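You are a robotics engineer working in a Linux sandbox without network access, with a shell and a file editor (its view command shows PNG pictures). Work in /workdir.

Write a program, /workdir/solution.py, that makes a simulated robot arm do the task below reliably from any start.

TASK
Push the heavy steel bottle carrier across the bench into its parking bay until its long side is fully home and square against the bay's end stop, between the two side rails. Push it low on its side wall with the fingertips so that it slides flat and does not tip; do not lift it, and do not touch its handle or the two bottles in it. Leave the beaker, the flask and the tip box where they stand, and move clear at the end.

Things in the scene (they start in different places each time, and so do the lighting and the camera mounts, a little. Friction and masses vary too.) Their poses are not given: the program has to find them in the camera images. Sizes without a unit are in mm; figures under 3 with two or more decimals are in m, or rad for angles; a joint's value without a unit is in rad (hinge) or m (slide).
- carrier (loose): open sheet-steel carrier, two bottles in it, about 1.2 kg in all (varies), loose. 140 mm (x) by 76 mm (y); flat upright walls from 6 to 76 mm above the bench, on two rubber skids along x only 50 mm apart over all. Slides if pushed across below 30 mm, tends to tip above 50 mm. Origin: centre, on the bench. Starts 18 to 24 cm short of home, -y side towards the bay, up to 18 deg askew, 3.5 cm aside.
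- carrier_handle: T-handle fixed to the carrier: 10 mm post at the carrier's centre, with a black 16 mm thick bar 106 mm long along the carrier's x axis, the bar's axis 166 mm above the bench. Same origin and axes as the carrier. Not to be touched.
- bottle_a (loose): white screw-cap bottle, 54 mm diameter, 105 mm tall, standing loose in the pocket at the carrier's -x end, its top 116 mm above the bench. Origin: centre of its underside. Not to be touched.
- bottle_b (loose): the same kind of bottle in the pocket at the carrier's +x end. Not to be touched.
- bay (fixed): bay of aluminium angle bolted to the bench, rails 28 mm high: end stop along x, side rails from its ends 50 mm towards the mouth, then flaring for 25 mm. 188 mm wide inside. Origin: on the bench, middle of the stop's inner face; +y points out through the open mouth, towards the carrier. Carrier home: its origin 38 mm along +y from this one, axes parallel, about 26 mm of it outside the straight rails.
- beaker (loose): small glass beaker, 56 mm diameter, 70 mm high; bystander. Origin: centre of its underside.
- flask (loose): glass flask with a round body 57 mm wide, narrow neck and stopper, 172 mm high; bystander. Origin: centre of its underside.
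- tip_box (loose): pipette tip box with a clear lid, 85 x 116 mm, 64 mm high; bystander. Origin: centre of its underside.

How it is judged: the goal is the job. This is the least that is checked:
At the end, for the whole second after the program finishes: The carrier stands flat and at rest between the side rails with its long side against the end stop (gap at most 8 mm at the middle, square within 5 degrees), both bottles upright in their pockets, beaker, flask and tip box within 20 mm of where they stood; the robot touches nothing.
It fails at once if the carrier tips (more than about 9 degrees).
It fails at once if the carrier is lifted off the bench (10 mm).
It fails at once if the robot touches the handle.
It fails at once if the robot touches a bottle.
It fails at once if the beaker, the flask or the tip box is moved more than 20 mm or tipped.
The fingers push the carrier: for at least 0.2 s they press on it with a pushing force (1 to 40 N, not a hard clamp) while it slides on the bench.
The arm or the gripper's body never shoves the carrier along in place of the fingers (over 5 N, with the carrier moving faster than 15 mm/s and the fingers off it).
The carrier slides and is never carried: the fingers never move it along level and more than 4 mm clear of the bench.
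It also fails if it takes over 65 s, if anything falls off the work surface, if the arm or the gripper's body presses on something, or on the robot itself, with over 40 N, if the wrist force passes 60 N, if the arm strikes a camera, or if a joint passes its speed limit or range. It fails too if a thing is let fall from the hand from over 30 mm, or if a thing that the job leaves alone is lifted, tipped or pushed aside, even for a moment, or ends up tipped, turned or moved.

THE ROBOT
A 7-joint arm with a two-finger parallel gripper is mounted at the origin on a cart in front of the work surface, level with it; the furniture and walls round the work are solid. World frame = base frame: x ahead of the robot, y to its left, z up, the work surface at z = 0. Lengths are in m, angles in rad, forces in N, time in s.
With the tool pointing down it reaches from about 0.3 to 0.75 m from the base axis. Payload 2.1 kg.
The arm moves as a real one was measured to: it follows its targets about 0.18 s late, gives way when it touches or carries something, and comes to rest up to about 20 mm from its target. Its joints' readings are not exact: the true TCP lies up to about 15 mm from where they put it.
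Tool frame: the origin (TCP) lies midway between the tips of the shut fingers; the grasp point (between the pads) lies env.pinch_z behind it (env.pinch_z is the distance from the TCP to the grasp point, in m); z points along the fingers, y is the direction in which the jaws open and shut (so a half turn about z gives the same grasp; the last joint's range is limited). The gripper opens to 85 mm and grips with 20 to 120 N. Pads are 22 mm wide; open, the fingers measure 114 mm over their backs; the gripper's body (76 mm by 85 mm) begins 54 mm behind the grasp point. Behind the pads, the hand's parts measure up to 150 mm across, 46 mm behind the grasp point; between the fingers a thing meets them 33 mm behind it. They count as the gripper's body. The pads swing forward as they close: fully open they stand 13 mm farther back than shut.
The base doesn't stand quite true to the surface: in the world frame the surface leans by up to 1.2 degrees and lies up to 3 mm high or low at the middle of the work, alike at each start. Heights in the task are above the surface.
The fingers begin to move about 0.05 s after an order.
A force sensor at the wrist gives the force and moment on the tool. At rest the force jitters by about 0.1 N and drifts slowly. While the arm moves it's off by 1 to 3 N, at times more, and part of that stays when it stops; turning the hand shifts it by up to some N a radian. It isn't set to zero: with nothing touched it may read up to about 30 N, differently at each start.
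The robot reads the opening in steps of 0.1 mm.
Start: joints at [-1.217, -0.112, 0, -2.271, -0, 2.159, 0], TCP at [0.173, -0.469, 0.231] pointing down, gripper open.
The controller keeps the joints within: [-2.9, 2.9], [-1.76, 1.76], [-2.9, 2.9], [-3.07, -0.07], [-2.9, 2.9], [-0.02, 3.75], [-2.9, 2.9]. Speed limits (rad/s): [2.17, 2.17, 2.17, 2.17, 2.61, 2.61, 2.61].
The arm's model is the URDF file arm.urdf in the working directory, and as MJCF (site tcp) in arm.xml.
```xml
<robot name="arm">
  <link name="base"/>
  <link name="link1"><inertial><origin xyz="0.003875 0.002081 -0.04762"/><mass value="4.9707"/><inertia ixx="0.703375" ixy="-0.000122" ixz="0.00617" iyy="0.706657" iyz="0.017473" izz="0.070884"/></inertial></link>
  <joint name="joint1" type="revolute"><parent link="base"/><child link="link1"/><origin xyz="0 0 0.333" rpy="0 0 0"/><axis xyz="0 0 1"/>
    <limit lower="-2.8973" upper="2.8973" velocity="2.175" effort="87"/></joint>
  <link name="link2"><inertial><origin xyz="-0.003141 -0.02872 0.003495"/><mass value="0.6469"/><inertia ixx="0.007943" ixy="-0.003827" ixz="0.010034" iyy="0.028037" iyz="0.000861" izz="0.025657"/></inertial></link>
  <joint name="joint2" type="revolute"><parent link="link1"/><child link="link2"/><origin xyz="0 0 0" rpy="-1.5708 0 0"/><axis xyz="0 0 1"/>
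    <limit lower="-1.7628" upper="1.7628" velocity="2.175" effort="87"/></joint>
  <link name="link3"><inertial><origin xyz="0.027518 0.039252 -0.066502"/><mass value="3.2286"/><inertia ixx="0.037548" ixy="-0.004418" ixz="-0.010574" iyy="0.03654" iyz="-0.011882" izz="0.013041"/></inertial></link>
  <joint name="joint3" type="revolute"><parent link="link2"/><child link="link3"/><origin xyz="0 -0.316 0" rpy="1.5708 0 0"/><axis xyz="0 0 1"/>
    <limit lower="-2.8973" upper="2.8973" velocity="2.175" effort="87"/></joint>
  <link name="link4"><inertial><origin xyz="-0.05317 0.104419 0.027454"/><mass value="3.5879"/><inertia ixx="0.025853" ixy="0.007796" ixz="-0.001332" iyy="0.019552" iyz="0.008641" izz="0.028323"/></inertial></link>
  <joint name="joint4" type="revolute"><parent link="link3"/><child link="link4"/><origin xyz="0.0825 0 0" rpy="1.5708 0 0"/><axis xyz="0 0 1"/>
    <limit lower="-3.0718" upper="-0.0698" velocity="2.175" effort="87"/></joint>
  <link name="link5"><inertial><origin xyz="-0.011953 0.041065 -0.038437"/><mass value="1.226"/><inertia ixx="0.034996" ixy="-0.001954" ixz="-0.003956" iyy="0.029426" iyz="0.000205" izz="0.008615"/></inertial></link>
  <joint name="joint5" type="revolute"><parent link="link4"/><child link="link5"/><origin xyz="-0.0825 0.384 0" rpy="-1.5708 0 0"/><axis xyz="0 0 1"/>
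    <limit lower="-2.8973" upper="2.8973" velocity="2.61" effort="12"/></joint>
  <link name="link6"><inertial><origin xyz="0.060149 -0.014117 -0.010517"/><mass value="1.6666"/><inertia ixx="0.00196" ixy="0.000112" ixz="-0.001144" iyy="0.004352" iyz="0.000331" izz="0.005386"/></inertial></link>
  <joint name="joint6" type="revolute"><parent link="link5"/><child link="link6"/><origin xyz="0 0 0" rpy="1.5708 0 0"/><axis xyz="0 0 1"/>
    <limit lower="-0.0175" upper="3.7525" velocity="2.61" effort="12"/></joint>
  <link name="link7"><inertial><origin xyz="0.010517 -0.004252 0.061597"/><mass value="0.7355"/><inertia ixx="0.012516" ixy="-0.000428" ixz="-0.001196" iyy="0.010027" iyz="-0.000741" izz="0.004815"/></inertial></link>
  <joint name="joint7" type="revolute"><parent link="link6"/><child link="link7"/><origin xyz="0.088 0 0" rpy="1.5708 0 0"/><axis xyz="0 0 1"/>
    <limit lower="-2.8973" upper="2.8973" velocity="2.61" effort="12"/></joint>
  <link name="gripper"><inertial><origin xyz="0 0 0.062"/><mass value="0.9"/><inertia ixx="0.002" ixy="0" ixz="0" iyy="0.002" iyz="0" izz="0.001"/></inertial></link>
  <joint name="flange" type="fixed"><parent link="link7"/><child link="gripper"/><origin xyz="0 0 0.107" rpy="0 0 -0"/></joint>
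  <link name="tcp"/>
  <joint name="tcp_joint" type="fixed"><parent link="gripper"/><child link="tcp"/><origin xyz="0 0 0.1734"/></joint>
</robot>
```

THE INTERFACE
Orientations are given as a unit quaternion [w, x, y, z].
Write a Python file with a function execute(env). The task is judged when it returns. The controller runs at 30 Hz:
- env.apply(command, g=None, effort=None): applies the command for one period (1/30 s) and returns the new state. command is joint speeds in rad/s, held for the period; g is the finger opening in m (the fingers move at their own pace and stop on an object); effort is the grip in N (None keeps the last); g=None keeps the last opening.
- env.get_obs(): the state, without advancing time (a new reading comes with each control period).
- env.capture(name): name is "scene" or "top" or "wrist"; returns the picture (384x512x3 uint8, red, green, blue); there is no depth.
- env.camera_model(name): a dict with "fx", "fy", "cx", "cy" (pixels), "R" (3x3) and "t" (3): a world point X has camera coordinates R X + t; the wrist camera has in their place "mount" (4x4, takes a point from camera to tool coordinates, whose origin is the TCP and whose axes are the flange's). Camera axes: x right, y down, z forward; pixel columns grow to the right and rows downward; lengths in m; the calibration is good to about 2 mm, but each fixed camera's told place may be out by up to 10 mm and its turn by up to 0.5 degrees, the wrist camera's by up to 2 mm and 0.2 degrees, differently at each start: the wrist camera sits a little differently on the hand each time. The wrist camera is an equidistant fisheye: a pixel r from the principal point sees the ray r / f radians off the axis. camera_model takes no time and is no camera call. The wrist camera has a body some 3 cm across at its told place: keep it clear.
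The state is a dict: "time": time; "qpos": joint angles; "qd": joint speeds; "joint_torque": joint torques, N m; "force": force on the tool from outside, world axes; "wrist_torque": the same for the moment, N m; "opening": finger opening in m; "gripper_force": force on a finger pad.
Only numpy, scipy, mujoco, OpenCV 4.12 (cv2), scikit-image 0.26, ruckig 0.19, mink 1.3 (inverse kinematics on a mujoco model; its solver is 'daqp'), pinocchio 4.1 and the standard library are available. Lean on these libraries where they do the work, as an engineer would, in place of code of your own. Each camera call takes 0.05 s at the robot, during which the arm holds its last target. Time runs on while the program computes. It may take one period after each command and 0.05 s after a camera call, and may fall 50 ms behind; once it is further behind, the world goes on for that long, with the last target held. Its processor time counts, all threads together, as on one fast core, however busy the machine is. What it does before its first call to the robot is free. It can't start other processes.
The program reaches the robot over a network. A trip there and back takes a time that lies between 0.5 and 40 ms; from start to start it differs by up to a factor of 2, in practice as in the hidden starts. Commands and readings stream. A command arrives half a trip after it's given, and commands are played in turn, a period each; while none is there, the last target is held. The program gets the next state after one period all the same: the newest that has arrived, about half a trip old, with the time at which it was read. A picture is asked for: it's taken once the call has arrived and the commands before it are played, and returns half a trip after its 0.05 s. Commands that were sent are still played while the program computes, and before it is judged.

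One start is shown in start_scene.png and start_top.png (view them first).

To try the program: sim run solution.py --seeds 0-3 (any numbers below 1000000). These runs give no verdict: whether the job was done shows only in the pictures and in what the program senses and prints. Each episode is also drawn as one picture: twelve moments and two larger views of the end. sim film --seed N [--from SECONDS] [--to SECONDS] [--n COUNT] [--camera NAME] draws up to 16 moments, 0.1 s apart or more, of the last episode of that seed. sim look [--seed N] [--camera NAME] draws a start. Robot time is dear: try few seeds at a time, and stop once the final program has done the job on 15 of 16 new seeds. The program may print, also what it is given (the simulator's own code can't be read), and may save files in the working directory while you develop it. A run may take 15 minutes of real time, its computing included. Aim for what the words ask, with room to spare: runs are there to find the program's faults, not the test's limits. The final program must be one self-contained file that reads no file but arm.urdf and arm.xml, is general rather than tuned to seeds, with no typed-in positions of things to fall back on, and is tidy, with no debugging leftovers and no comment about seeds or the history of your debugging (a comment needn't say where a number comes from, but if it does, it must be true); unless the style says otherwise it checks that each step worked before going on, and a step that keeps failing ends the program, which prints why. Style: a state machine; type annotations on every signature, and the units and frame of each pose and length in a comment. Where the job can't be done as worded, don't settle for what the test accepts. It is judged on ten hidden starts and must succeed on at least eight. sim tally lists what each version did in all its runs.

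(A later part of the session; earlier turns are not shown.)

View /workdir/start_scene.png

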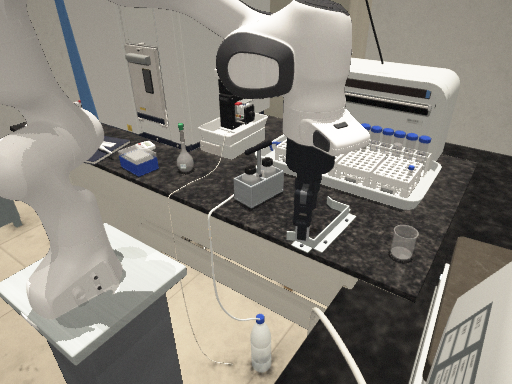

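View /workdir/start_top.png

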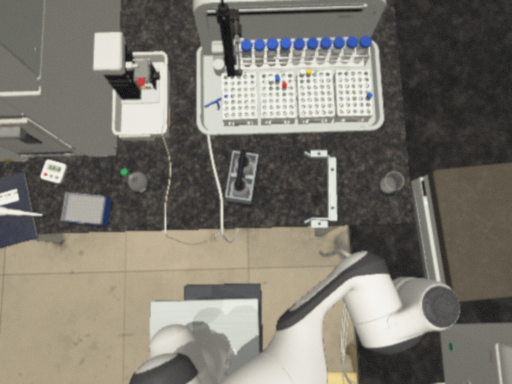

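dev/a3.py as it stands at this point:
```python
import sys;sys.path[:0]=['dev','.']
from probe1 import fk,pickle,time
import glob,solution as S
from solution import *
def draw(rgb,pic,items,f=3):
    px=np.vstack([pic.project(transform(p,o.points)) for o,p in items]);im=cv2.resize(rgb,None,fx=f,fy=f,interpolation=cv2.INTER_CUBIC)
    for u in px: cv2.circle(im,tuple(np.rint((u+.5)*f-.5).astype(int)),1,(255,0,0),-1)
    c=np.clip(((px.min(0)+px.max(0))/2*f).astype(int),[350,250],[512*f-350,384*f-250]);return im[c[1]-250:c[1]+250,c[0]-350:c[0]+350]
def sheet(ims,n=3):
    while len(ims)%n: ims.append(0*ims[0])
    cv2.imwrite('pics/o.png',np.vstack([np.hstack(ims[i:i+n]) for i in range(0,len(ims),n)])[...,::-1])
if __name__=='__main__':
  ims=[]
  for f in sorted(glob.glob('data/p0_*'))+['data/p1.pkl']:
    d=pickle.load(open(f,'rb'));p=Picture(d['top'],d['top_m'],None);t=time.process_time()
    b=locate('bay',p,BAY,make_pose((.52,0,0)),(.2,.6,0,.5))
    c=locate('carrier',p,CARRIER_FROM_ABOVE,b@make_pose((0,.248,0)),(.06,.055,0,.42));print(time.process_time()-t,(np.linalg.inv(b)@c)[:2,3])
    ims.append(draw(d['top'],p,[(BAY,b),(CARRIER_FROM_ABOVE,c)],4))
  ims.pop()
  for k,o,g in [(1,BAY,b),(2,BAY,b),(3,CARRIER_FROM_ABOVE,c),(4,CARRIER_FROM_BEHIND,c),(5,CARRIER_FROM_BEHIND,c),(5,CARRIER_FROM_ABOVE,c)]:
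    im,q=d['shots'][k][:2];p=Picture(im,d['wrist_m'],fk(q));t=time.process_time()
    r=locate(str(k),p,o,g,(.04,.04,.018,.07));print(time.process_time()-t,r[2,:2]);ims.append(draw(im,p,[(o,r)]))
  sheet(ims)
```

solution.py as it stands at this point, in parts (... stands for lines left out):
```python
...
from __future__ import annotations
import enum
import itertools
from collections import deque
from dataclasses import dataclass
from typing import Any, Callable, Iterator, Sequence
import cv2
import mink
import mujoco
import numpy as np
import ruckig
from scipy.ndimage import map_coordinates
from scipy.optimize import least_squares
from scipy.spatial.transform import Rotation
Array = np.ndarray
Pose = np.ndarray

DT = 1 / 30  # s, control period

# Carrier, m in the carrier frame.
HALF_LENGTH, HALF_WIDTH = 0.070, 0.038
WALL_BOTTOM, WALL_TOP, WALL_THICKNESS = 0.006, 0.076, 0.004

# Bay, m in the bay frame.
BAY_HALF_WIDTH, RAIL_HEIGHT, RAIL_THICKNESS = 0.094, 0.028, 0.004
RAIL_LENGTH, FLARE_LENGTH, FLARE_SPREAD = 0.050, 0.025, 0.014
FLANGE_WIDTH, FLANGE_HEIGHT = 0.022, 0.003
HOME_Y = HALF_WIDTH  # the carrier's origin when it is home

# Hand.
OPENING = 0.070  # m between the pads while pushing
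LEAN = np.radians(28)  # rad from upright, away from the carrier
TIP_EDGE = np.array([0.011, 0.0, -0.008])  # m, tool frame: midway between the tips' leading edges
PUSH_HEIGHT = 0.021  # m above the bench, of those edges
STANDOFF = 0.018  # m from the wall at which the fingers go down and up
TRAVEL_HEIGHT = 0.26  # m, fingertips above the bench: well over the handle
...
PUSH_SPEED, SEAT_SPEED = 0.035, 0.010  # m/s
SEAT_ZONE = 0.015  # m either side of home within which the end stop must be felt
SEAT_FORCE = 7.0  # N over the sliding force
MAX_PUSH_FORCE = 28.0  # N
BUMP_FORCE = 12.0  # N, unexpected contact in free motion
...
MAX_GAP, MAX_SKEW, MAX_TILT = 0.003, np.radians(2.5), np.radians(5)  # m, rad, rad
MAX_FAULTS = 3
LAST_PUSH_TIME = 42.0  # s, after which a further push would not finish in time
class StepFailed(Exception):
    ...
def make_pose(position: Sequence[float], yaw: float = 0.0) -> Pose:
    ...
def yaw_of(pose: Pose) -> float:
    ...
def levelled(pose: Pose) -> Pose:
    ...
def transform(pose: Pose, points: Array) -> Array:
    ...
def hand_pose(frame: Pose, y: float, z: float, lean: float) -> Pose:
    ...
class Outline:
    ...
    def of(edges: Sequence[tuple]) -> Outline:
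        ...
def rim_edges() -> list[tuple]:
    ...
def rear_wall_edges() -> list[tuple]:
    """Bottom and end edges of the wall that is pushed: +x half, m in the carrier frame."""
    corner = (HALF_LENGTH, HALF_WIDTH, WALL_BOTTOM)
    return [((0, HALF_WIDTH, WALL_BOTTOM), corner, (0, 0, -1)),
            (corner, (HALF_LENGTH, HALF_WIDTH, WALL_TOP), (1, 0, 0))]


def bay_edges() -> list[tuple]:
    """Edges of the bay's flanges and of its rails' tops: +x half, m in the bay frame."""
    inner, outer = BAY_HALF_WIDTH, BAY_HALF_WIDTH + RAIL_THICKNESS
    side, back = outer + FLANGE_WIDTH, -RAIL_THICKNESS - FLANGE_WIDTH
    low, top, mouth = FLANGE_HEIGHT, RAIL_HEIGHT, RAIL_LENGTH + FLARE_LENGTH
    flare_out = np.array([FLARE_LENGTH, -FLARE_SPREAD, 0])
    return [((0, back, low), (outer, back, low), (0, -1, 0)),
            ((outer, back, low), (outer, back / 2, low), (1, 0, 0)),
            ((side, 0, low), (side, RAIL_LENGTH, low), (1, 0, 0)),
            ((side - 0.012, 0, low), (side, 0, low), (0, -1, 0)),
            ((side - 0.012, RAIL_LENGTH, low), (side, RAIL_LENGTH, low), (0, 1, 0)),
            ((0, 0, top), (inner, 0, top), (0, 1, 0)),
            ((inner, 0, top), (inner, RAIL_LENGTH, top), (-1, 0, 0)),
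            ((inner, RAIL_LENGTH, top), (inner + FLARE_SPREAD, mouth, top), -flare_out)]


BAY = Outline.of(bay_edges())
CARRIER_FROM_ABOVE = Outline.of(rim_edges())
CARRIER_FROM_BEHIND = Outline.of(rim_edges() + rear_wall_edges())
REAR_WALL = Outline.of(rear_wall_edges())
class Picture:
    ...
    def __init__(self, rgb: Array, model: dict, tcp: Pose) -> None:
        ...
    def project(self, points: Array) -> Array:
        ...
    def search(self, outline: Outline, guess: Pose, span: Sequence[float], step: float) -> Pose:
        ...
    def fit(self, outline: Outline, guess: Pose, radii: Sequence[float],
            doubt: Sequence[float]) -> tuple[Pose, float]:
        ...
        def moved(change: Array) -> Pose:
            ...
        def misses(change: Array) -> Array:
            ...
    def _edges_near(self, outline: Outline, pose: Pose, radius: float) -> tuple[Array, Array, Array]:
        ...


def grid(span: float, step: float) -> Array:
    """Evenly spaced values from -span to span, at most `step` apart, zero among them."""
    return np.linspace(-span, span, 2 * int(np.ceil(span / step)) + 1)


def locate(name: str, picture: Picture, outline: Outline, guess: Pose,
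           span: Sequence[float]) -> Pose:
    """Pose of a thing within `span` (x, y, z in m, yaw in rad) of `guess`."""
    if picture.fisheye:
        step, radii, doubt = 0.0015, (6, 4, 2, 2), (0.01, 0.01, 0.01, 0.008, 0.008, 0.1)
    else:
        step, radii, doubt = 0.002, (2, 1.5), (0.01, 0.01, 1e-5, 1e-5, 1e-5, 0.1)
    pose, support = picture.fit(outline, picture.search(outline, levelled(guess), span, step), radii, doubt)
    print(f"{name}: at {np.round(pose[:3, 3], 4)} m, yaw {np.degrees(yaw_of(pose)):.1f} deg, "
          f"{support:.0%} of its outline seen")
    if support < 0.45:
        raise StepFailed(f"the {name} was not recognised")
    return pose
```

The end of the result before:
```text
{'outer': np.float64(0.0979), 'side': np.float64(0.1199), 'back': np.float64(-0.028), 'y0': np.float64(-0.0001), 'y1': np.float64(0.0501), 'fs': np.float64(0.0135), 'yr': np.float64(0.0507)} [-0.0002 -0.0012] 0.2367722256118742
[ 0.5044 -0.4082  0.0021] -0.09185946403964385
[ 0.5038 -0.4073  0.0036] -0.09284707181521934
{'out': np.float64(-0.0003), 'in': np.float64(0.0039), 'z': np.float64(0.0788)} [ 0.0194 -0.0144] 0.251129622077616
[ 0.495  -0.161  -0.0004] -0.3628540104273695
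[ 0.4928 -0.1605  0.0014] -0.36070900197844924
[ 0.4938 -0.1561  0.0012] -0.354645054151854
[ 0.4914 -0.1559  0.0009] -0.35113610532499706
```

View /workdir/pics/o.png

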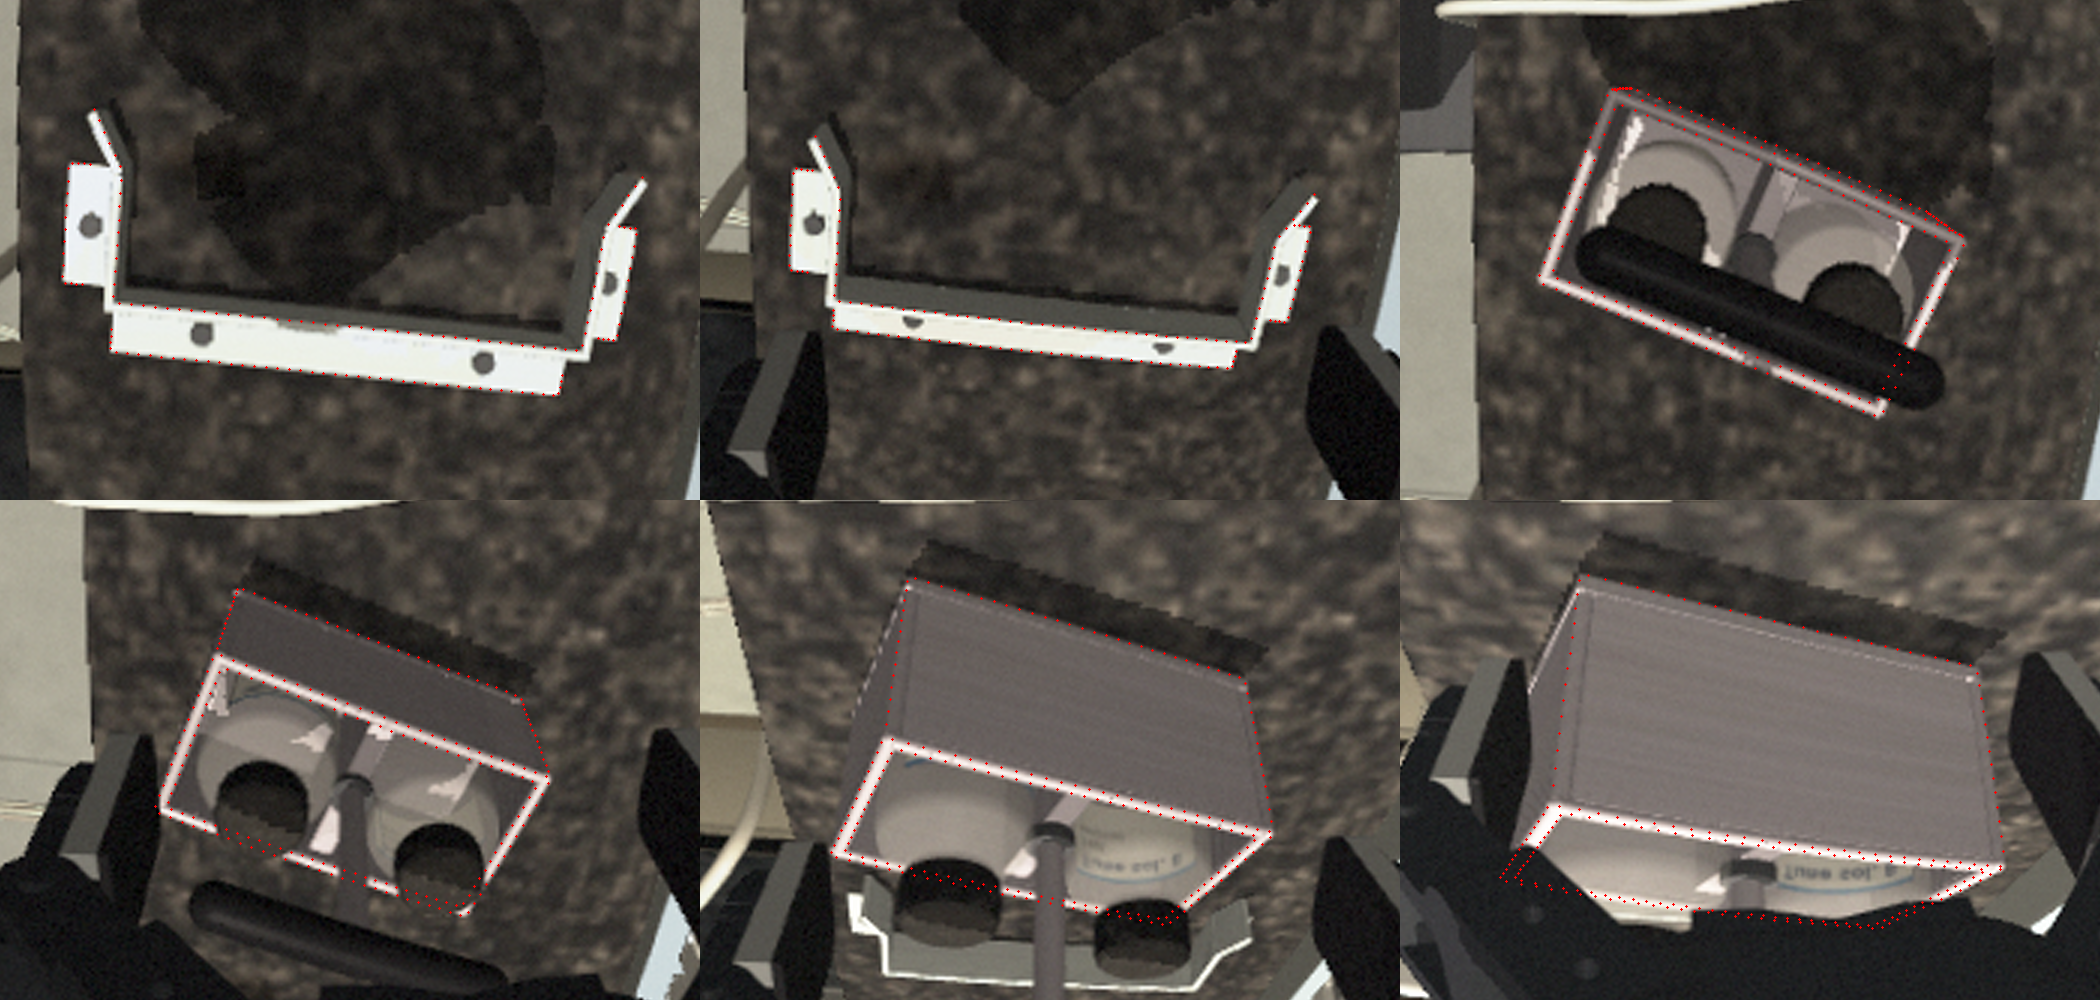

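```bash
cd /workdir; python - <<'E'
s=open('solution.py').read()
s=s.replace("WALL_BOTTOM, WALL_TOP, WALL_THICKNESS = 0.006,","FLOOR_BOTTOM, WALL_TOP, WALL_THICKNESS = 0.003,").replace("WALL_BOTTOM","FLOOR_BOTTOM")
s=s.replace("FLANGE_WIDTH, FLANGE_HEIGHT = 0.022, 0.003","SIDE_FLANGE, END_FLANGE, FLANGE_HEIGHT = 0.022, 0.024, 0.003").replace("outer + FLANGE_WIDTH, -RAIL_THICKNESS - FLANGE_WIDTH","outer + SIDE_FLANGE, -RAIL_THICKNESS - END_FLANGE")
s=s[:s.index("def locate(")]
s+='''def locate(name: str, picture: Picture, outline: Outline, guess: Pose,
           span: Sequence[float] | None = None) -> Pose:
    """Pose of a thing within `span` (x, y, z in m, yaw in rad) of `guess`, or, without a
    span, within a few pixels of it."""
    if picture.fisheye:
        step, radii, doubt = 0.0015, (8, 5, 3, 2, 2), (0.01, 0.01, 0.01, 0.008, 0.008, 0.1)
    else:  # too far away to tell height or tilt
        step, radii, doubt = 0.002, (2, 1.5), (0.01, 0.01, 1e-5, 1e-5, 1e-5, 0.1)
    guess = levelled(guess)
    if span is not None:
        guess, radii = picture.search(outline, guess, span, step), radii[-4:]
    pose, support = picture.fit(outline, guess, radii, doubt)
    print(f"{name}: at {np.round(pose[:3, 3], 4)} m, yaw {np.degrees(yaw_of(pose)):.1f} deg, "
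          f"{support:.0%} of its outline seen")
    if support < 0.45:
        raise StepFailed(f"the {name} was not recognised")
    return pose


# ------------------------------------------------------------------ motion

def timing(distance: float, speed: float, acceleration: float) -> Iterator[float]:
    """Share of `distance` covered at each period of a jerk-limited move from rest to rest."""
    move = ruckig.InputParameter(1)
    move.target_position = [max(distance, 1e-6)]
    move.max_velocity, move.max_acceleration = [speed], [acceleration]
    move.max_jerk = [5 * acceleration]
    path = ruckig.Trajectory(1)
    ruckig.Ruckig(1).calculate(move, path)
    for time in np.arange(DT, path.duration + DT, DT):
        yield path.at_time(min(time, path.duration))[0][0] / move.target_position[0]


class Arm:
    """Makes the TCP follow poses despite the arm's lag, joint friction and give."""

    LAG_PERIODS = 6
    FRICTION = np.array([0.002, 0.016, 0.004, 0.014, 0.016, 0.009, 0.015])  # rad of target error
    REVERSAL = 0.003  # rad of travel over which that error changes sign
    P_GAIN, I_GAIN = 0.5, 2.5  # 1, 1/s
    MAX_BIAS = 0.12  # rad
    MAX_JOINT_SPEED = 1.6  # rad/s

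    def __init__(self, env: Any) -> None:
        self.env = env
        model = mujoco.MjModel.from_xml_path("arm.xml")
        self.planned, self.measured = mink.Configuration(model), mink.Configuration(model)
        self.limits = [mink.ConfigurationLimit(model, min_distance_from_limits=0.05)]
        self.tcp_task = mink.FrameTask("tcp", "site", position_cost=1.0, orientation_cost=0.3)
        # An upright elbow keeps the wrist high over what stands behind the carrier.
        self.elbow_task = mink.PostureTask(model, cost=[0, 0, 0.1, 0, 0, 0, 0])
        self.elbow_task.set_target(np.zeros(7))

        self.obs = env.get_obs()
        self.command = np.array(self.obs["qpos"])  # rad, the controller's joint target
        self.planned.update(self.command)
        self.history = deque([self.command] * self.LAG_PERIODS, maxlen=self.LAG_PERIODS)
        self.bias, self.direction = np.zeros(7), np.zeros(7)
        self.forces = deque([np.array(self.obs["force"])], maxlen=4)
        self.force_zero = self.forces[0]

    @property
    def target(self) -> Pose:
        """Where the TCP was last asked to be."""
        return self.planned.get_transform_frame_to_world("tcp", "site").as_matrix()

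    @property
    def tcp(self) -> Pose:
        """Where the joint readings put the TCP."""
        self.measured.update(np.array(self.obs["qpos"]))
        return self.measured.get_transform_frame_to_world("tcp", "site").as_matrix()

    @property
    def force(self) -> Array:
        """Smoothed force on the tool since the last tare, N along the world axes."""
        return np.mean(self.forces, axis=0) - self.force_zero

    def tare(self) -> None:
        self.force_zero = np.mean(self.forces, axis=0)

    def step(self, target: Pose) -> None:
        """Steer the TCP towards `target` for one period."""
        self.tcp_task.set_target(mink.SE3.from_matrix(target))
        for _ in range(2):
            speeds = mink.solve_ik(self.planned, [self.tcp_task, self.elbow_task], DT, "daqp",
                                   damping=1e-5, limits=self.limits)
            self.planned.integrate_inplace(speeds, DT)
        joints = self.planned.q
        error = self.history[0] - self.obs["qpos"]
        self.bias = np.clip(self.bias + self.I_GAIN * DT * error, -self.MAX_BIAS, self.MAX_BIAS)
        self.direction = np.clip(self.direction + (joints - self.history[-1]) / self.REVERSAL, -1, 1)
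        self.history.append(joints)
        wanted = joints + self.bias + self.P_GAIN * error + self.FRICTION * self.direction
        speeds = np.clip((wanted - self.command) / DT, -self.MAX_JOINT_SPEED, self.MAX_JOINT_SPEED)
        self.command = self.command + speeds * DT
        self.obs = self.env.apply(speeds, g=OPENING)
        self.forces.append(np.array(self.obs["force"]))

    def move(self, goal: Pose, speed: float, max_force: float = BUMP_FORCE) -> None:
        """Move the TCP in a straight line to `goal`, at `speed` (m/s) at most."""
        start = self.target
        shift = goal[:3, 3] - start[:3, 3]
        turn = Rotation.from_matrix(goal[:3, :3] @ start[:3, :3].T).as_rotvec()
        distance = max(np.linalg.norm(shift), 0.3 * np.linalg.norm(turn))
        for share in timing(distance, speed, 2.5 * speed):
            pose = make_pose(start[:3, 3] + share * shift)
            pose[:3, :3] = Rotation.from_rotvec(share * turn).as_matrix() @ start[:3, :3]
            self.step(pose)
            if np.linalg.norm(self.force) > max_force:
                raise StepFailed(f"the hand met something ({np.round(self.force, 1)} N)")

    def settle(self, tolerance: float) -> None:
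        """Wait until the TCP rests within `tolerance` (m) of its target."""
        target = self.target
        recent = deque(maxlen=5)
        for period in range(75):
            self.step(target)
            recent.append(self.tcp[:3, 3])
            if (period >= 10 and np.linalg.norm(recent[-1] - recent[0]) < 0.0006
                    and np.linalg.norm(recent[-1] - target[:3, 3]) < tolerance):
                return
        raise StepFailed("the arm did not settle at its target")

    def look(self, camera: str) -> Picture:
        """Take a picture; the arm should be at rest."""
        rgb = self.env.capture(camera)
        self.obs = self.env.get_obs()
        return Picture(rgb, self.env.camera_model(camera), self.tcp)


def plan_push(start: Pose) -> Callable[[float], Pose]:
    """The carrier's path from `start` to home, as a function from y (m) to pose, all in the
    bay frame.  It is centred and square by the time it reaches the rails, with as little
    turning and sideways sliding as will do, so that both fingers stay on the wall."""
    count = 40
    ys = np.linspace(max(start[1, 3], HOME_Y + 0.002), HOME_Y, count + 1)
    pitch = ys[0] - ys[1]
    in_bay = np.clip((HOME_Y + RAIL_LENGTH + FLARE_LENGTH - ys) / FLARE_LENGTH, 0, 1)

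    def roll_out(controls: Array) -> tuple[Array, Array]:
        curvature, slip = controls.reshape(2, count)
        yaws = yaw_of(start) + np.r_[0, np.cumsum(curvature)] * pitch
        return start[0, 3] + np.r_[0, np.cumsum(np.tan(yaws[1:] + slip))] * pitch, yaws

    def costs(controls: Array) -> Array:
        xs, yaws = roll_out(controls)
        return np.r_[controls / np.repeat([5.0, 0.2], count), in_bay * xs / 0.008, in_bay * yaws / 0.025]

    xs, yaws = roll_out(least_squares(costs, np.zeros(2 * count), x_scale="jac", max_nfev=8).x)
    return lambda y: make_pose((np.interp(-y, -ys, xs), y, np.interp(-y, -ys, [start[2, 3] * s for s in np.linspace(1, 0, count + 1)])),
                               np.interp(-y, -ys, yaws))


# ----------------------------------------------------------- state machine

class State(enum.Enum):
    FIND = enum.auto()
    MEASURE_BAY = enum.auto()
    MEASURE_CARRIER = enum.auto()
    DESCEND = enum.auto()
    PUSH = enum.auto()
    WITHDRAW = enum.auto()
    VERIFY = enum.auto()
    DONE = enum.auto()


class Parking:
    """One method for each state; each returns the next state or raises StepFailed."""

    def __init__(self, env: Any) -> None:
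        self.arm = Arm(env)
        self.bay: Pose | None = None
        self.carrier: Pose | None = None

    def run(self) -> None:
        state, faults = State.FIND, 0
        while state is not State.DONE:
            print(f"[{self.arm.obs['time']:4.1f} s] {state.name}")
            try:
                state = getattr(self, state.name.lower())()
            except StepFailed as failure:
                print(failure)
                return

    def find(self) -> State:
        picture = self.arm.look("top")
        self.bay = locate("bay", picture, BAY, make_pose((0.525, 0, 0)), (0.225, 0.65, 0, 0.55))
        self.carrier = locate("carrier", picture, CARRIER_FROM_ABOVE,
                              self.bay @ make_pose((0, HOME_Y + 0.21, 0)), (0.06, 0.055, 0, 0.42))
        return State.MEASURE_BAY

    def look_down_on(self, thing: Pose) -> Picture:
        self.arm.move(hand_pose(thing, -0.085, TRAVEL_HEIGHT, 0.0), 0.25)
        self.arm.settle(0.01)
        self.arm.tare()
        return self.arm.look("wrist")

    def measure_bay(self) -> State:
        picture = self.look_down_on(self.bay @ make_pose((0, HOME_Y, 0)))
        bay = levelled(locate("bay", picture, BAY, self.bay, (0.045, 0.045, 0.018, 0.07)))
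        self.carrier = bay @ np.linalg.inv(self.bay) @ self.carrier
        self.bay = bay
        return State.MEASURE_CARRIER

    def measure_carrier(self) -> State:
        picture = self.look_down_on(self.carrier)
        self.carrier = locate("carrier", picture, CARRIER_FROM_ABOVE, self.carrier, (0.025, 0.025, 0.012, 0.1))
        self.arm.move(hand_pose(self.carrier, HALF_WIDTH + 0.03, 0.22, LEAN), 0.25)
        self.arm.move(hand_pose(self.carrier, HALF_WIDTH + 0.04, 0.14, LEAN), 0.15)
        self.arm.settle(0.01)
        picture = self.arm.look("wrist")
        rim = locate("carrier", picture, CARRIER_FROM_ABOVE, self.carrier, (0.015, 0.015, 0.006, 0.035))
        self.carrier = levelled(locate("carrier", picture, CARRIER_FROM_BEHIND, rim))
        return State.DESCEND

    def descend(self) -> State:
        self.arm.tare()
        self.arm.move(hand_pose(self.carrier, HALF_WIDTH + STANDOFF, PUSH_HEIGHT + 0.02, LEAN), 0.10)
        self.arm.move(hand_pose(self.carrier, HALF_WIDTH + STANDOFF, PUSH_HEIGHT, LEAN), 0.03, 6.0)
        self.arm.settle(0.002)
        self.arm.look("wrist")
        return State.PUSH

    def push(self) -> State:
        arm = self.arm
        arm.tare()
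        start = np.linalg.inv(self.bay) @ self.carrier
        path = plan_push(start)
        arm.move(hand_pose(self.carrier, HALF_WIDTH, PUSH_HEIGHT, LEAN), 0.02, MAX_PUSH_FORCE)
        y, speed, resistances = start[1, 3], 0.0, []
        while y > HOME_Y - SEAT_ZONE - 0.01:
            wanted = np.clip(0.8 * (y - HOME_Y - 0.005), SEAT_SPEED, PUSH_SPEED)
            speed = min(wanted, speed + 0.05 * DT)
            y -= speed * DT
            self.carrier = self.bay @ path(y)
            arm.step(hand_pose(self.carrier, HALF_WIDTH, PUSH_HEIGHT, LEAN))
            resistance = arm.force @ self.carrier[:3, 1]
            if y > HOME_Y + SEAT_ZONE:
                resistances.append(resistance)
            sliding = np.median(resistances[-45:])
            if np.linalg.norm(arm.force) > MAX_PUSH_FORCE:
                print("too hard"); break
            if y < HOME_Y + SEAT_ZONE and resistance > sliding + SEAT_FORCE:
                print("seated", y - HOME_Y, sliding, resistance); break
        return State.WITHDRAW

    def withdraw(self) -> State:
        self.arm.move(hand_pose(self.carrier, HALF_WIDTH + 0.03, PUSH_HEIGHT + 0.002, LEAN), 0.05, 40)
        self.arm.move(hand_pose(self.carrier, HALF_WIDTH + 0.05, TRAVEL_HEIGHT, LEAN), 0.2)
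        return State.VERIFY

    def verify(self) -> State:
        picture = self.look_down_on(self.bay @ make_pose((0, HOME_Y, 0)))
        self.bay = locate("bay", picture, BAY, self.bay)
        self.carrier = locate("carrier", picture, CARRIER_FROM_ABOVE, self.carrier, (0.04, 0.04, 0.012, 0.2))
        rel = np.linalg.inv(levelled(self.bay)) @ self.carrier
        print(rel[:3, 3] - [0, HOME_Y, 0], np.degrees(yaw_of(rel)))
        return State.DONE


def execute(env: Any) -> None:
    Parking(env).run()
'''
open('solution.py','w').write(s)
E
cat > dev/tail.py <<'E'

import pickle as _pk, time as _tm
_exec=execute
class _Env:
    def __init__(s,e): s.e=e; s.log=[]; s.shots=[]; s.pinch_z=e.pinch_z; s.n=0
    def get_obs(s): return s.e.get_obs()
    def camera_model(s,n): return s.e.camera_model(n)
    def apply(s,c,g=None,effort=None):
        o=s.e.apply(c,g=g,effort=effort); s.log.append((o,np.array(c),_A[0].planned.q,_A[0].force_zero)); return o
    def capture(s,n):
        im=s.e.capture(n); o=s.e.get_obs(); s.shots.append((n,im,o['qpos'],s.e.camera_model(n),o['time'])); return im
_A=[];_P=[]
_i=Parking.__init__
def _ni(s,e): _i(s,e); _A[:]=[s.arm]; _P[:]=[s]
Parking.__init__=_ni
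def execute(env):
    e=_Env(env)
    try: _exec(e)
    finally:
        f='/workdir/data/r_%d.pkl'%(_tm.time()*1000); print(f)
        _pk.dump(dict(log=e.log,shots=e.shots,bay=_P[0].bay,carrier=_P[0].carrier),open(f,'wb'))
E
python - <<'E'
from solution import *
for x,yaw,d in [(.035,.31,.18),(.035,-.31,.18),(.035,.31,.24),(0.01,.05,.01)]:
    p=plan_push(make_pose((x,HOME_Y+d,0),yaw));ys=np.linspace(HOME_Y+d,HOME_Y,10)
    X=np.array([p(y)[0,3] for y in ys]);Y=np.array([yaw_of(p(y)) for y in ys])
    print((X*1e3).round(),np.degrees(Y).round(),np.degrees(np.arctan(np.diff(X)/-np.diff(ys))-(Y[1:]+Y[:-1])/2).round())
E
cat solution.py dev/tail.py > dev/logged.py; sim run dev/logged.py --seeds 5
```

```text
[35. 35. 32. 27. 20. 14.  9.  6.  4.  3.] [18.  8.  0. -5. -6. -5. -1. -0. -0. -0.] [-12. -12. -12. -13. -12. -11.  -8.  -4.  -2.]
[35. 27. 20. 14.  8.  5.  3.  2.  1.  1.] [-18. -17. -16. -13. -10.  -6.  -1.  -0.  -0.  -0.] [-4. -4. -3. -3. -3. -3. -2. -1. -0.]
[35. 37. 35. 29. 22. 14.  8.  4.  3.  2.] [18.  7. -1. -7. -9. -9. -5. -0. -0. -0.] [-8. -7. -7. -7. -7. -6. -5. -4. -1.]
[10. 10. 10. 10. 10. 10. 10. 10. 10. 10.] [3. 2. 2. 2. 1. 1. 1. 1. 1. 1.] [-3. -3. -3. -2. -2. -1. -1. -1. -0.]
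seed 5: ran (29.07 s, 0.87 s of it while the program computed)
  peaks (forces smoothed over 0.04 s; joint_speed as a share of its limit): {'wrist_N': 31.42, 'joint_speed': 0.5}
  printed:
    [ 0.0 s] FIND
    bay: at [ 0.4953 -0.3959 -0.    ] m, yaw -3.6 deg, 94% of its outline seen
    carrier: at [ 0.4838 -0.1549 -0.    ] m, yaw -19.8 deg, 87% of its outline seen
    [ 0.1 s] MEASURE_BAY
    bay: at [ 0.5053 -0.4089  0.0013] m, yaw -5.4 deg, 99% of its outline seen
    [ 2.6 s] MEASURE_CARRIER
    carrier: at [ 0.4948 -0.1624  0.0035] m, yaw -20.9 deg, 93% of its outline seen
    carrier: at [ 0.4933 -0.1578  0.004 ] m, yaw -20.5 deg, 70% of its outline seen
    carrier: at [ 0.4936 -0.1571  0.0042] m, yaw -20.5 deg, 76% of its outline seen
    [ 7.6 s] DESCEND
    [12.5 s] PUSH
    seated -0.0028666234191544737 15.709852472979499 22.858589164683117
    [22.6 s] WITHDRAW
    [25.6 s] VERIFY
    bay: at [ 0.5054 -0.4086  0.0008] m, yaw -5.5 deg, 100% of its outline seen
    carrier: at [ 5.074e-01 -3.693e-01 -4.000e-04] m, yaw -6.0 deg, 81% of its outline seen
    [-0.00167977  0.001323   -0.00119943] -0.5627602430310491
    /workdir/data/r_1799223669413.pkl
seed 5 drawn, picture: /workdir/pics/film_8_5.png
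1 run
```

View /workdir/pics/film_8_5.png

```bash
cd /workdir; cat > dev/tr.py <<'E'
from a3 import *
np.set_printoptions(precision=1,suppress=True,linewidth=170,floatmode='fixed')
d=pickle.load(open(sys.argv[1] if len(sys.argv)>1 and sys.argv[1]!='-' else sorted(glob.glob('data/r_*'))[-1],'rb'));B=np.linalg.inv(levelled(d['bay']))
t0,t1,st=(map(float,sys.argv[2:5]) if len(sys.argv)>2 else (0,99,8))
for o,c,qp,z in d['log'][::int(st)]:
    a,b=B@fk(o['qpos']),B@fk(qp);p=transform(a,TIP_EDGE)
    if p[2]<.05 and t0<o['time']<t1: print('%.1f'%o['time'],p*1e3,(p-transform(b,TIP_EDGE))*1e3,np.degrees(Rotation.from_matrix(a[:3,:3]@b[:3,:3].T).as_rotvec()),'F',B[:3,:3]@(o['force']-z),'%.1f'%(o['opening']*1e3))
ims=[cv2.resize(s[1],(700,525)) for s in d['shots'][1:]];sheet(ims)
E
python dev/tr.py
```

View /workdir/pics/o.png

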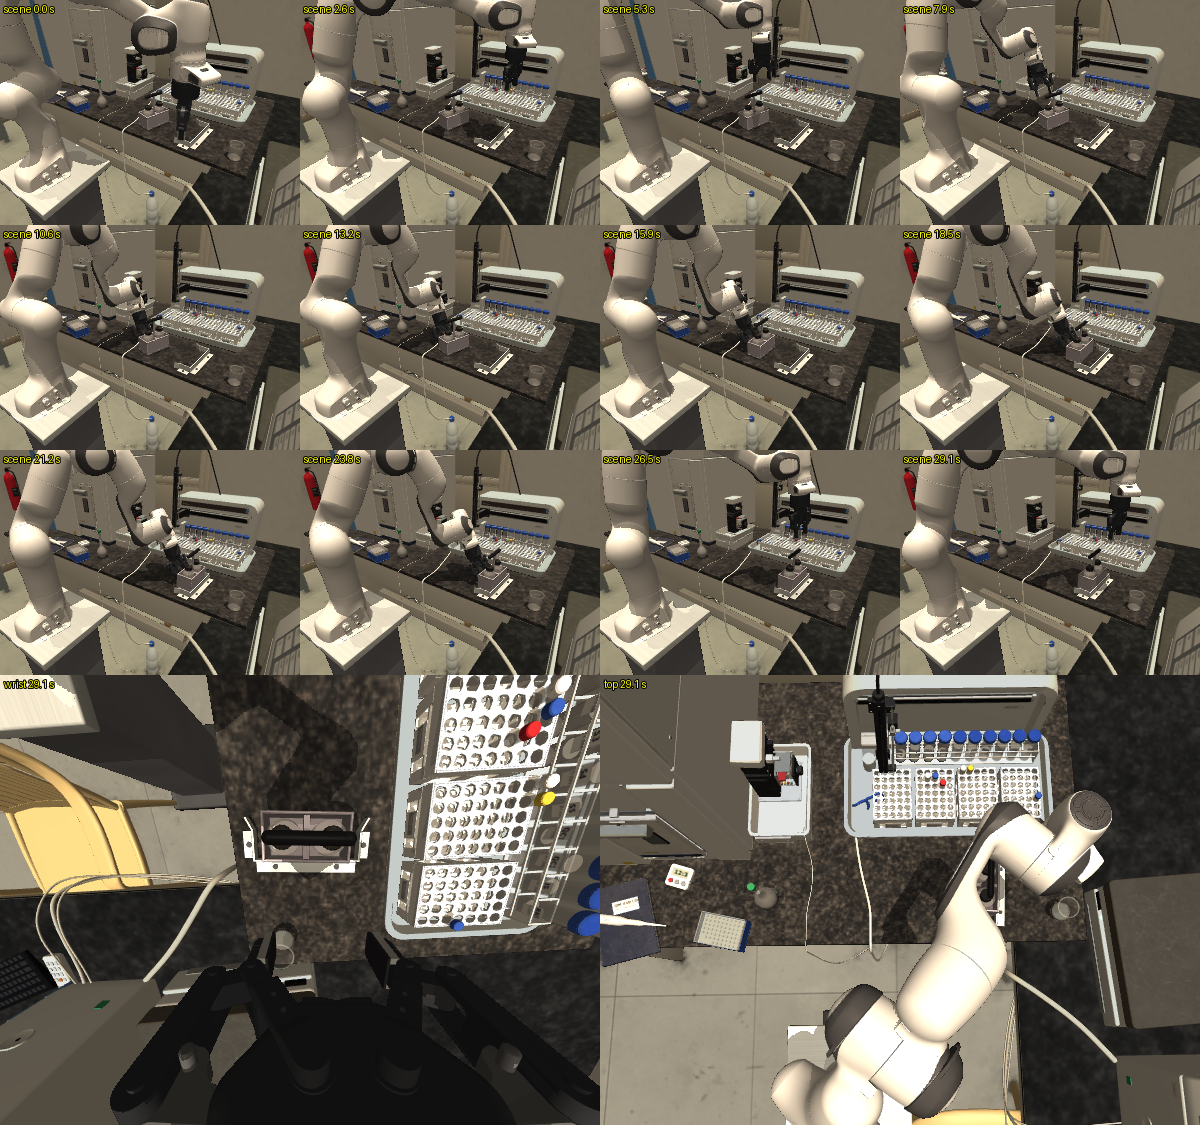

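```text
9.2 [-21.2 304.1  48.2] [-0.1  0.7  3.6] [-0.0  0.1 -0.0] F [-0.2  0.4  0.9] 70.0
9.4 [-21.9 303.1  42.4] [-0.7 -0.3 -1.7] [ 0.0  0.1 -0.0] F [0.2 0.1 0.3] 70.0
9.7 [-21.1 303.3  42.4] [-0.0 -0.0  2.3] [ 0.1 -0.1 -0.0] F [0.2 0.2 0.4] 70.0
10.0 [-18.7 304.1  42.4] [ 2.4  0.7 10.1] [ 0.1 -0.6  0.1] F [-0.0 -0.0  0.1] 70.0
10.2 [-16.6 304.2  36.4] [ 4.6  0.8 10.4] [ 0.1 -0.9  0.1] F [0.6 0.0 0.3] 70.0
10.5 [-19.1 303.5  24.9] [2.1 0.2 0.6] [ 0.1 -0.3 -0.0] F [-0.0  0.7 -0.1] 70.0
10.8 [-18.4 303.6  24.3] [ 2.7  0.2 -0.1] [ 0.1 -0.3 -0.0] F [0.4 0.2 0.2] 70.0
11.0 [-18.3 303.6  24.3] [ 2.8  0.2 -0.0] [ 0.1 -0.3 -0.0] F [-0.3  0.2  0.4] 70.0
11.3 [-18.3 303.6  24.3] [ 2.8  0.2 -0.0] [ 0.1 -0.3 -0.0] F [-0.1  0.2  0.5] 70.0
11.6 [-18.3 303.6  24.3] [ 2.8  0.2 -0.0] [ 0.1 -0.3 -0.0] F [0.2 0.2 0.2] 70.0
11.8 [-18.3 303.6  24.3] [ 2.8  0.2 -0.0] [ 0.1 -0.3 -0.0] F [0.1 0.4 0.2] 70.0
12.1 [-18.4 303.6  24.3] [ 2.7  0.2 -0.1] [ 0.1 -0.3 -0.0] F [0.2 0.2 0.4] 70.0
12.4 [-19.5 303.5  23.7] [ 1.7  0.1 -0.6] [ 0.1 -0.2 -0.0] F [ 0.3 -0.0  0.3] 70.0
12.7 [-19.9 303.5  23.5] [ 1.3  0.4 -0.9] [ 0.0 -0.1 -0.0] F [ 0.0 -0.2 -0.3] 70.0
12.9 [-22.1 302.6  22.3] [-0.1  2.5 -2.0] [-0.0  0.1  0.0] F [ 0.1  0.1 -0.4] 70.0
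13.2 [-27.1 297.8  21.2] [-3.7  2.8 -3.2] [-0.3  0.5 -0.0] F [-0.5 -0.1 -1.4] 70.0
13.5 [-22.9 292.8  30.6] [1.9 2.9 6.3] [-0.3 -0.3 -0.0] F [0.2 0.2 0.1] 70.0
13.8 [-28.5 287.4  28.2] [-2.8  0.9  3.9] [-0.4  0.3 -0.1] F [ 0.3 -0.2 -0.4] 70.0
14.0 [-27.8 286.2  27.4] [-1.9  0.3  3.1] [-0.2  0.1 -0.0] F [ 0.3  0.2 -0.0] 70.0
14.3 [-27.0 285.7  27.3] [-0.3  2.0  2.9] [-0.1 -0.0 -0.9] F [-0.0  1.0  0.1] 70.0
14.6 [-25.9 286.2  25.1] [3.0 8.1 0.8] [ 0.0 -0.1 -2.0] F [-0.8  4.3  4.3] 70.0
14.8 [-25.4 287.7  24.7] [ 6.0 18.3  0.6] [ 0.6 -0.6 -2.5] F [-0.7 11.1  5.9] 70.0
15.1 [-29.8 279.0  24.6] [ 3.4 18.7  0.6] [ 0.6 -0.6 -2.1] F [-1.2 13.9  5.4] 70.0
15.3 [-33.2 263.9  24.2] [ 1.1 12.8  0.4] [ 0.6 -0.2 -1.5] F [-2.1 13.4  6.0] 70.0
15.6 [-34.5 255.0  24.1] [ 0.0 13.2  0.3] [ 0.3 -0.2 -1.2] F [-3.1 14.8  6.3] 70.0
15.9 [-34.8 241.6  23.9] [-0.8  9.2  0.3] [ 0.3 -0.1 -1.0] F [-3.4 13.8  7.0] 70.0
16.1 [-34.8 230.5  23.7] [-1.9  7.6  0.3] [ 0.1 -0.0 -0.9] F [-3.8 13.1  7.8] 70.0
16.4 [-34.5 221.5  23.5] [-3.1  8.1  0.1] [ 0.1  0.1 -0.7] F [-5.0 14.4  9.9] 70.0
16.7 [-33.9 210.0  23.4] [-4.7  5.9  0.2] [ 0.1  0.2 -0.3] F [-3.7 12.8  6.9] 70.0
16.9 [-32.8 201.4  23.3] [-6.2  6.7  0.2] [ 0.2  0.2 -0.2] F [-5.6 13.6  7.7] 70.0
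17.2 [-30.2 191.5  23.1] [-6.4  6.1  0.2] [-0.0  0.3 -0.1] F [-5.5 13.4  7.2] 70.0
17.5 [-26.8 180.9  23.0] [-6.0  4.8  0.2] [-0.0  0.2  0.1] F [-7.1 13.8  8.6] 70.0
17.8 [-23.5 172.9  22.9] [-6.0  6.0  0.2] [ 0.0 -0.0  0.3] F [-7.2 15.7  8.6] 70.0
18.0 [-19.5 162.6  22.8] [-5.2  5.0  0.2] [0.1 0.0 0.8] F [-7.0 15.5 10.7] 70.0
18.3 [-15.4 153.6  22.7] [-4.3  5.2  0.2] [-0.0  0.1  1.1] F [-7.9 15.6 10.1] 70.0
18.6 [-11.3 144.9  22.6] [-3.2  5.7  0.3] [-0.0  0.1  1.2] F [-6.0 15.9  9.6] 70.0
18.8 [ -7.3 135.1  22.5] [-1.4  5.3  0.3] [-0.1  0.0  0.6] F [-5.7 16.2 10.4] 70.0
19.1 [ -4.7 126.4  22.4] [-0.0  5.8  0.3] [-0.1 -0.0  0.2] F [-5.1 16.0 10.4] 70.0
19.4 [ -2.9 116.9  22.3] [1.0 4.0 0.4] [-0.1  0.0  0.1] F [-3.6 16.1  9.7] 70.0
19.6 [ -2.0 110.1  22.3] [1.5 3.5 0.4] [-0.2  0.1  0.1] F [-3.9 16.5  9.6] 70.0
19.9 [ -1.6 105.2  22.2] [1.6 3.7 0.4] [-0.0  0.0  0.2] F [-2.7 15.9  9.0] 70.0
20.1 [ -1.4 100.2  22.2] [1.7 2.7 0.4] [0.1 0.0 0.3] F [-2.7 15.6  9.5] 70.0
20.4 [-1.3 96.6 22.1] [1.6 2.3 0.4] [-0.0  0.0  0.3] F [-2.0 15.5  9.0] 70.0
20.7 [-1.3 93.0 22.1] [1.5 1.5 0.4] [-0.1 -0.0  0.4] F [-1.6 15.4  9.1] 70.0
20.9 [-1.3 90.2 22.0] [1.4 1.3 0.4] [-0.1 -0.0  0.3] F [-1.0 15.3  9.5] 70.0
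21.2 [-1.4 87.9 22.0] [1.3 1.6 0.4] [-0.0 -0.0  0.2] F [-0.3 15.1  9.5] 70.0
21.5 [-1.6 85.0 22.0] [1.1 1.5 0.4] [-0.0 -0.1  0.2] F [-0.4 15.4  9.5] 70.0
21.8 [-1.7 82.5 22.0] [0.8 1.7 0.4] [-0.0 -0.1  0.1] F [-0.1 15.2  9.8] 70.0
22.0 [-1.8 81.4 21.9] [0.7 3.2 0.4] [ 0.0 -0.1  0.1] F [-1.4 17.4 11.6] 70.0
22.3 [-1.9 81.2 21.8] [0.7 5.7 0.4] [ 0.1 -0.1  0.1] F [-2.1 20.2 13.2] 70.0
22.6 [-1.9 81.0 21.8] [0.6 8.1 0.4] [ 0.1 -0.0  0.2] F [-3.4 23.5 15.4] 70.0
22.8 [-2.0 80.9 21.8] [0.6 6.0 0.2] [ 0.2 -0.1  0.2] F [-4.3 26.3 17.4] 70.0
23.1 [-1.9 80.8 21.9] [ 0.6 -3.7 -0.3] [ 0.2 -0.1  0.2] F [-3.8 25.7 13.7] 70.0
23.4 [-2.0 81.4 21.9] [  0.6 -15.6  -1.2] [ 0.3 -0.2 -0.1] F [ 1.1 14.9  7.3] 70.0
23.6 [-1.8 82.4 21.8] [  0.8 -20.3  -1.6] [ 0.0 -0.3 -0.5] F [2.1 5.7 1.6] 70.0
23.9 [-7.7 83.6 19.8] [ -5.1 -19.4  -4.1] [-0.6  0.6 -1.2] F [-1.1  1.4 -0.5] 70.0
24.1 [-9.3 88.7 18.4] [ -6.7 -15.7 -23.6] [-0.6  0.9 -0.8] F [-1.9 -0.8 -1.2] 70.0
24.4 [-0.8 98.2 48.2] [  1.7 -10.3 -41.7] [-0.3  0.2 -0.7] F [-0.3  0.4 -1.1] 70.0
```

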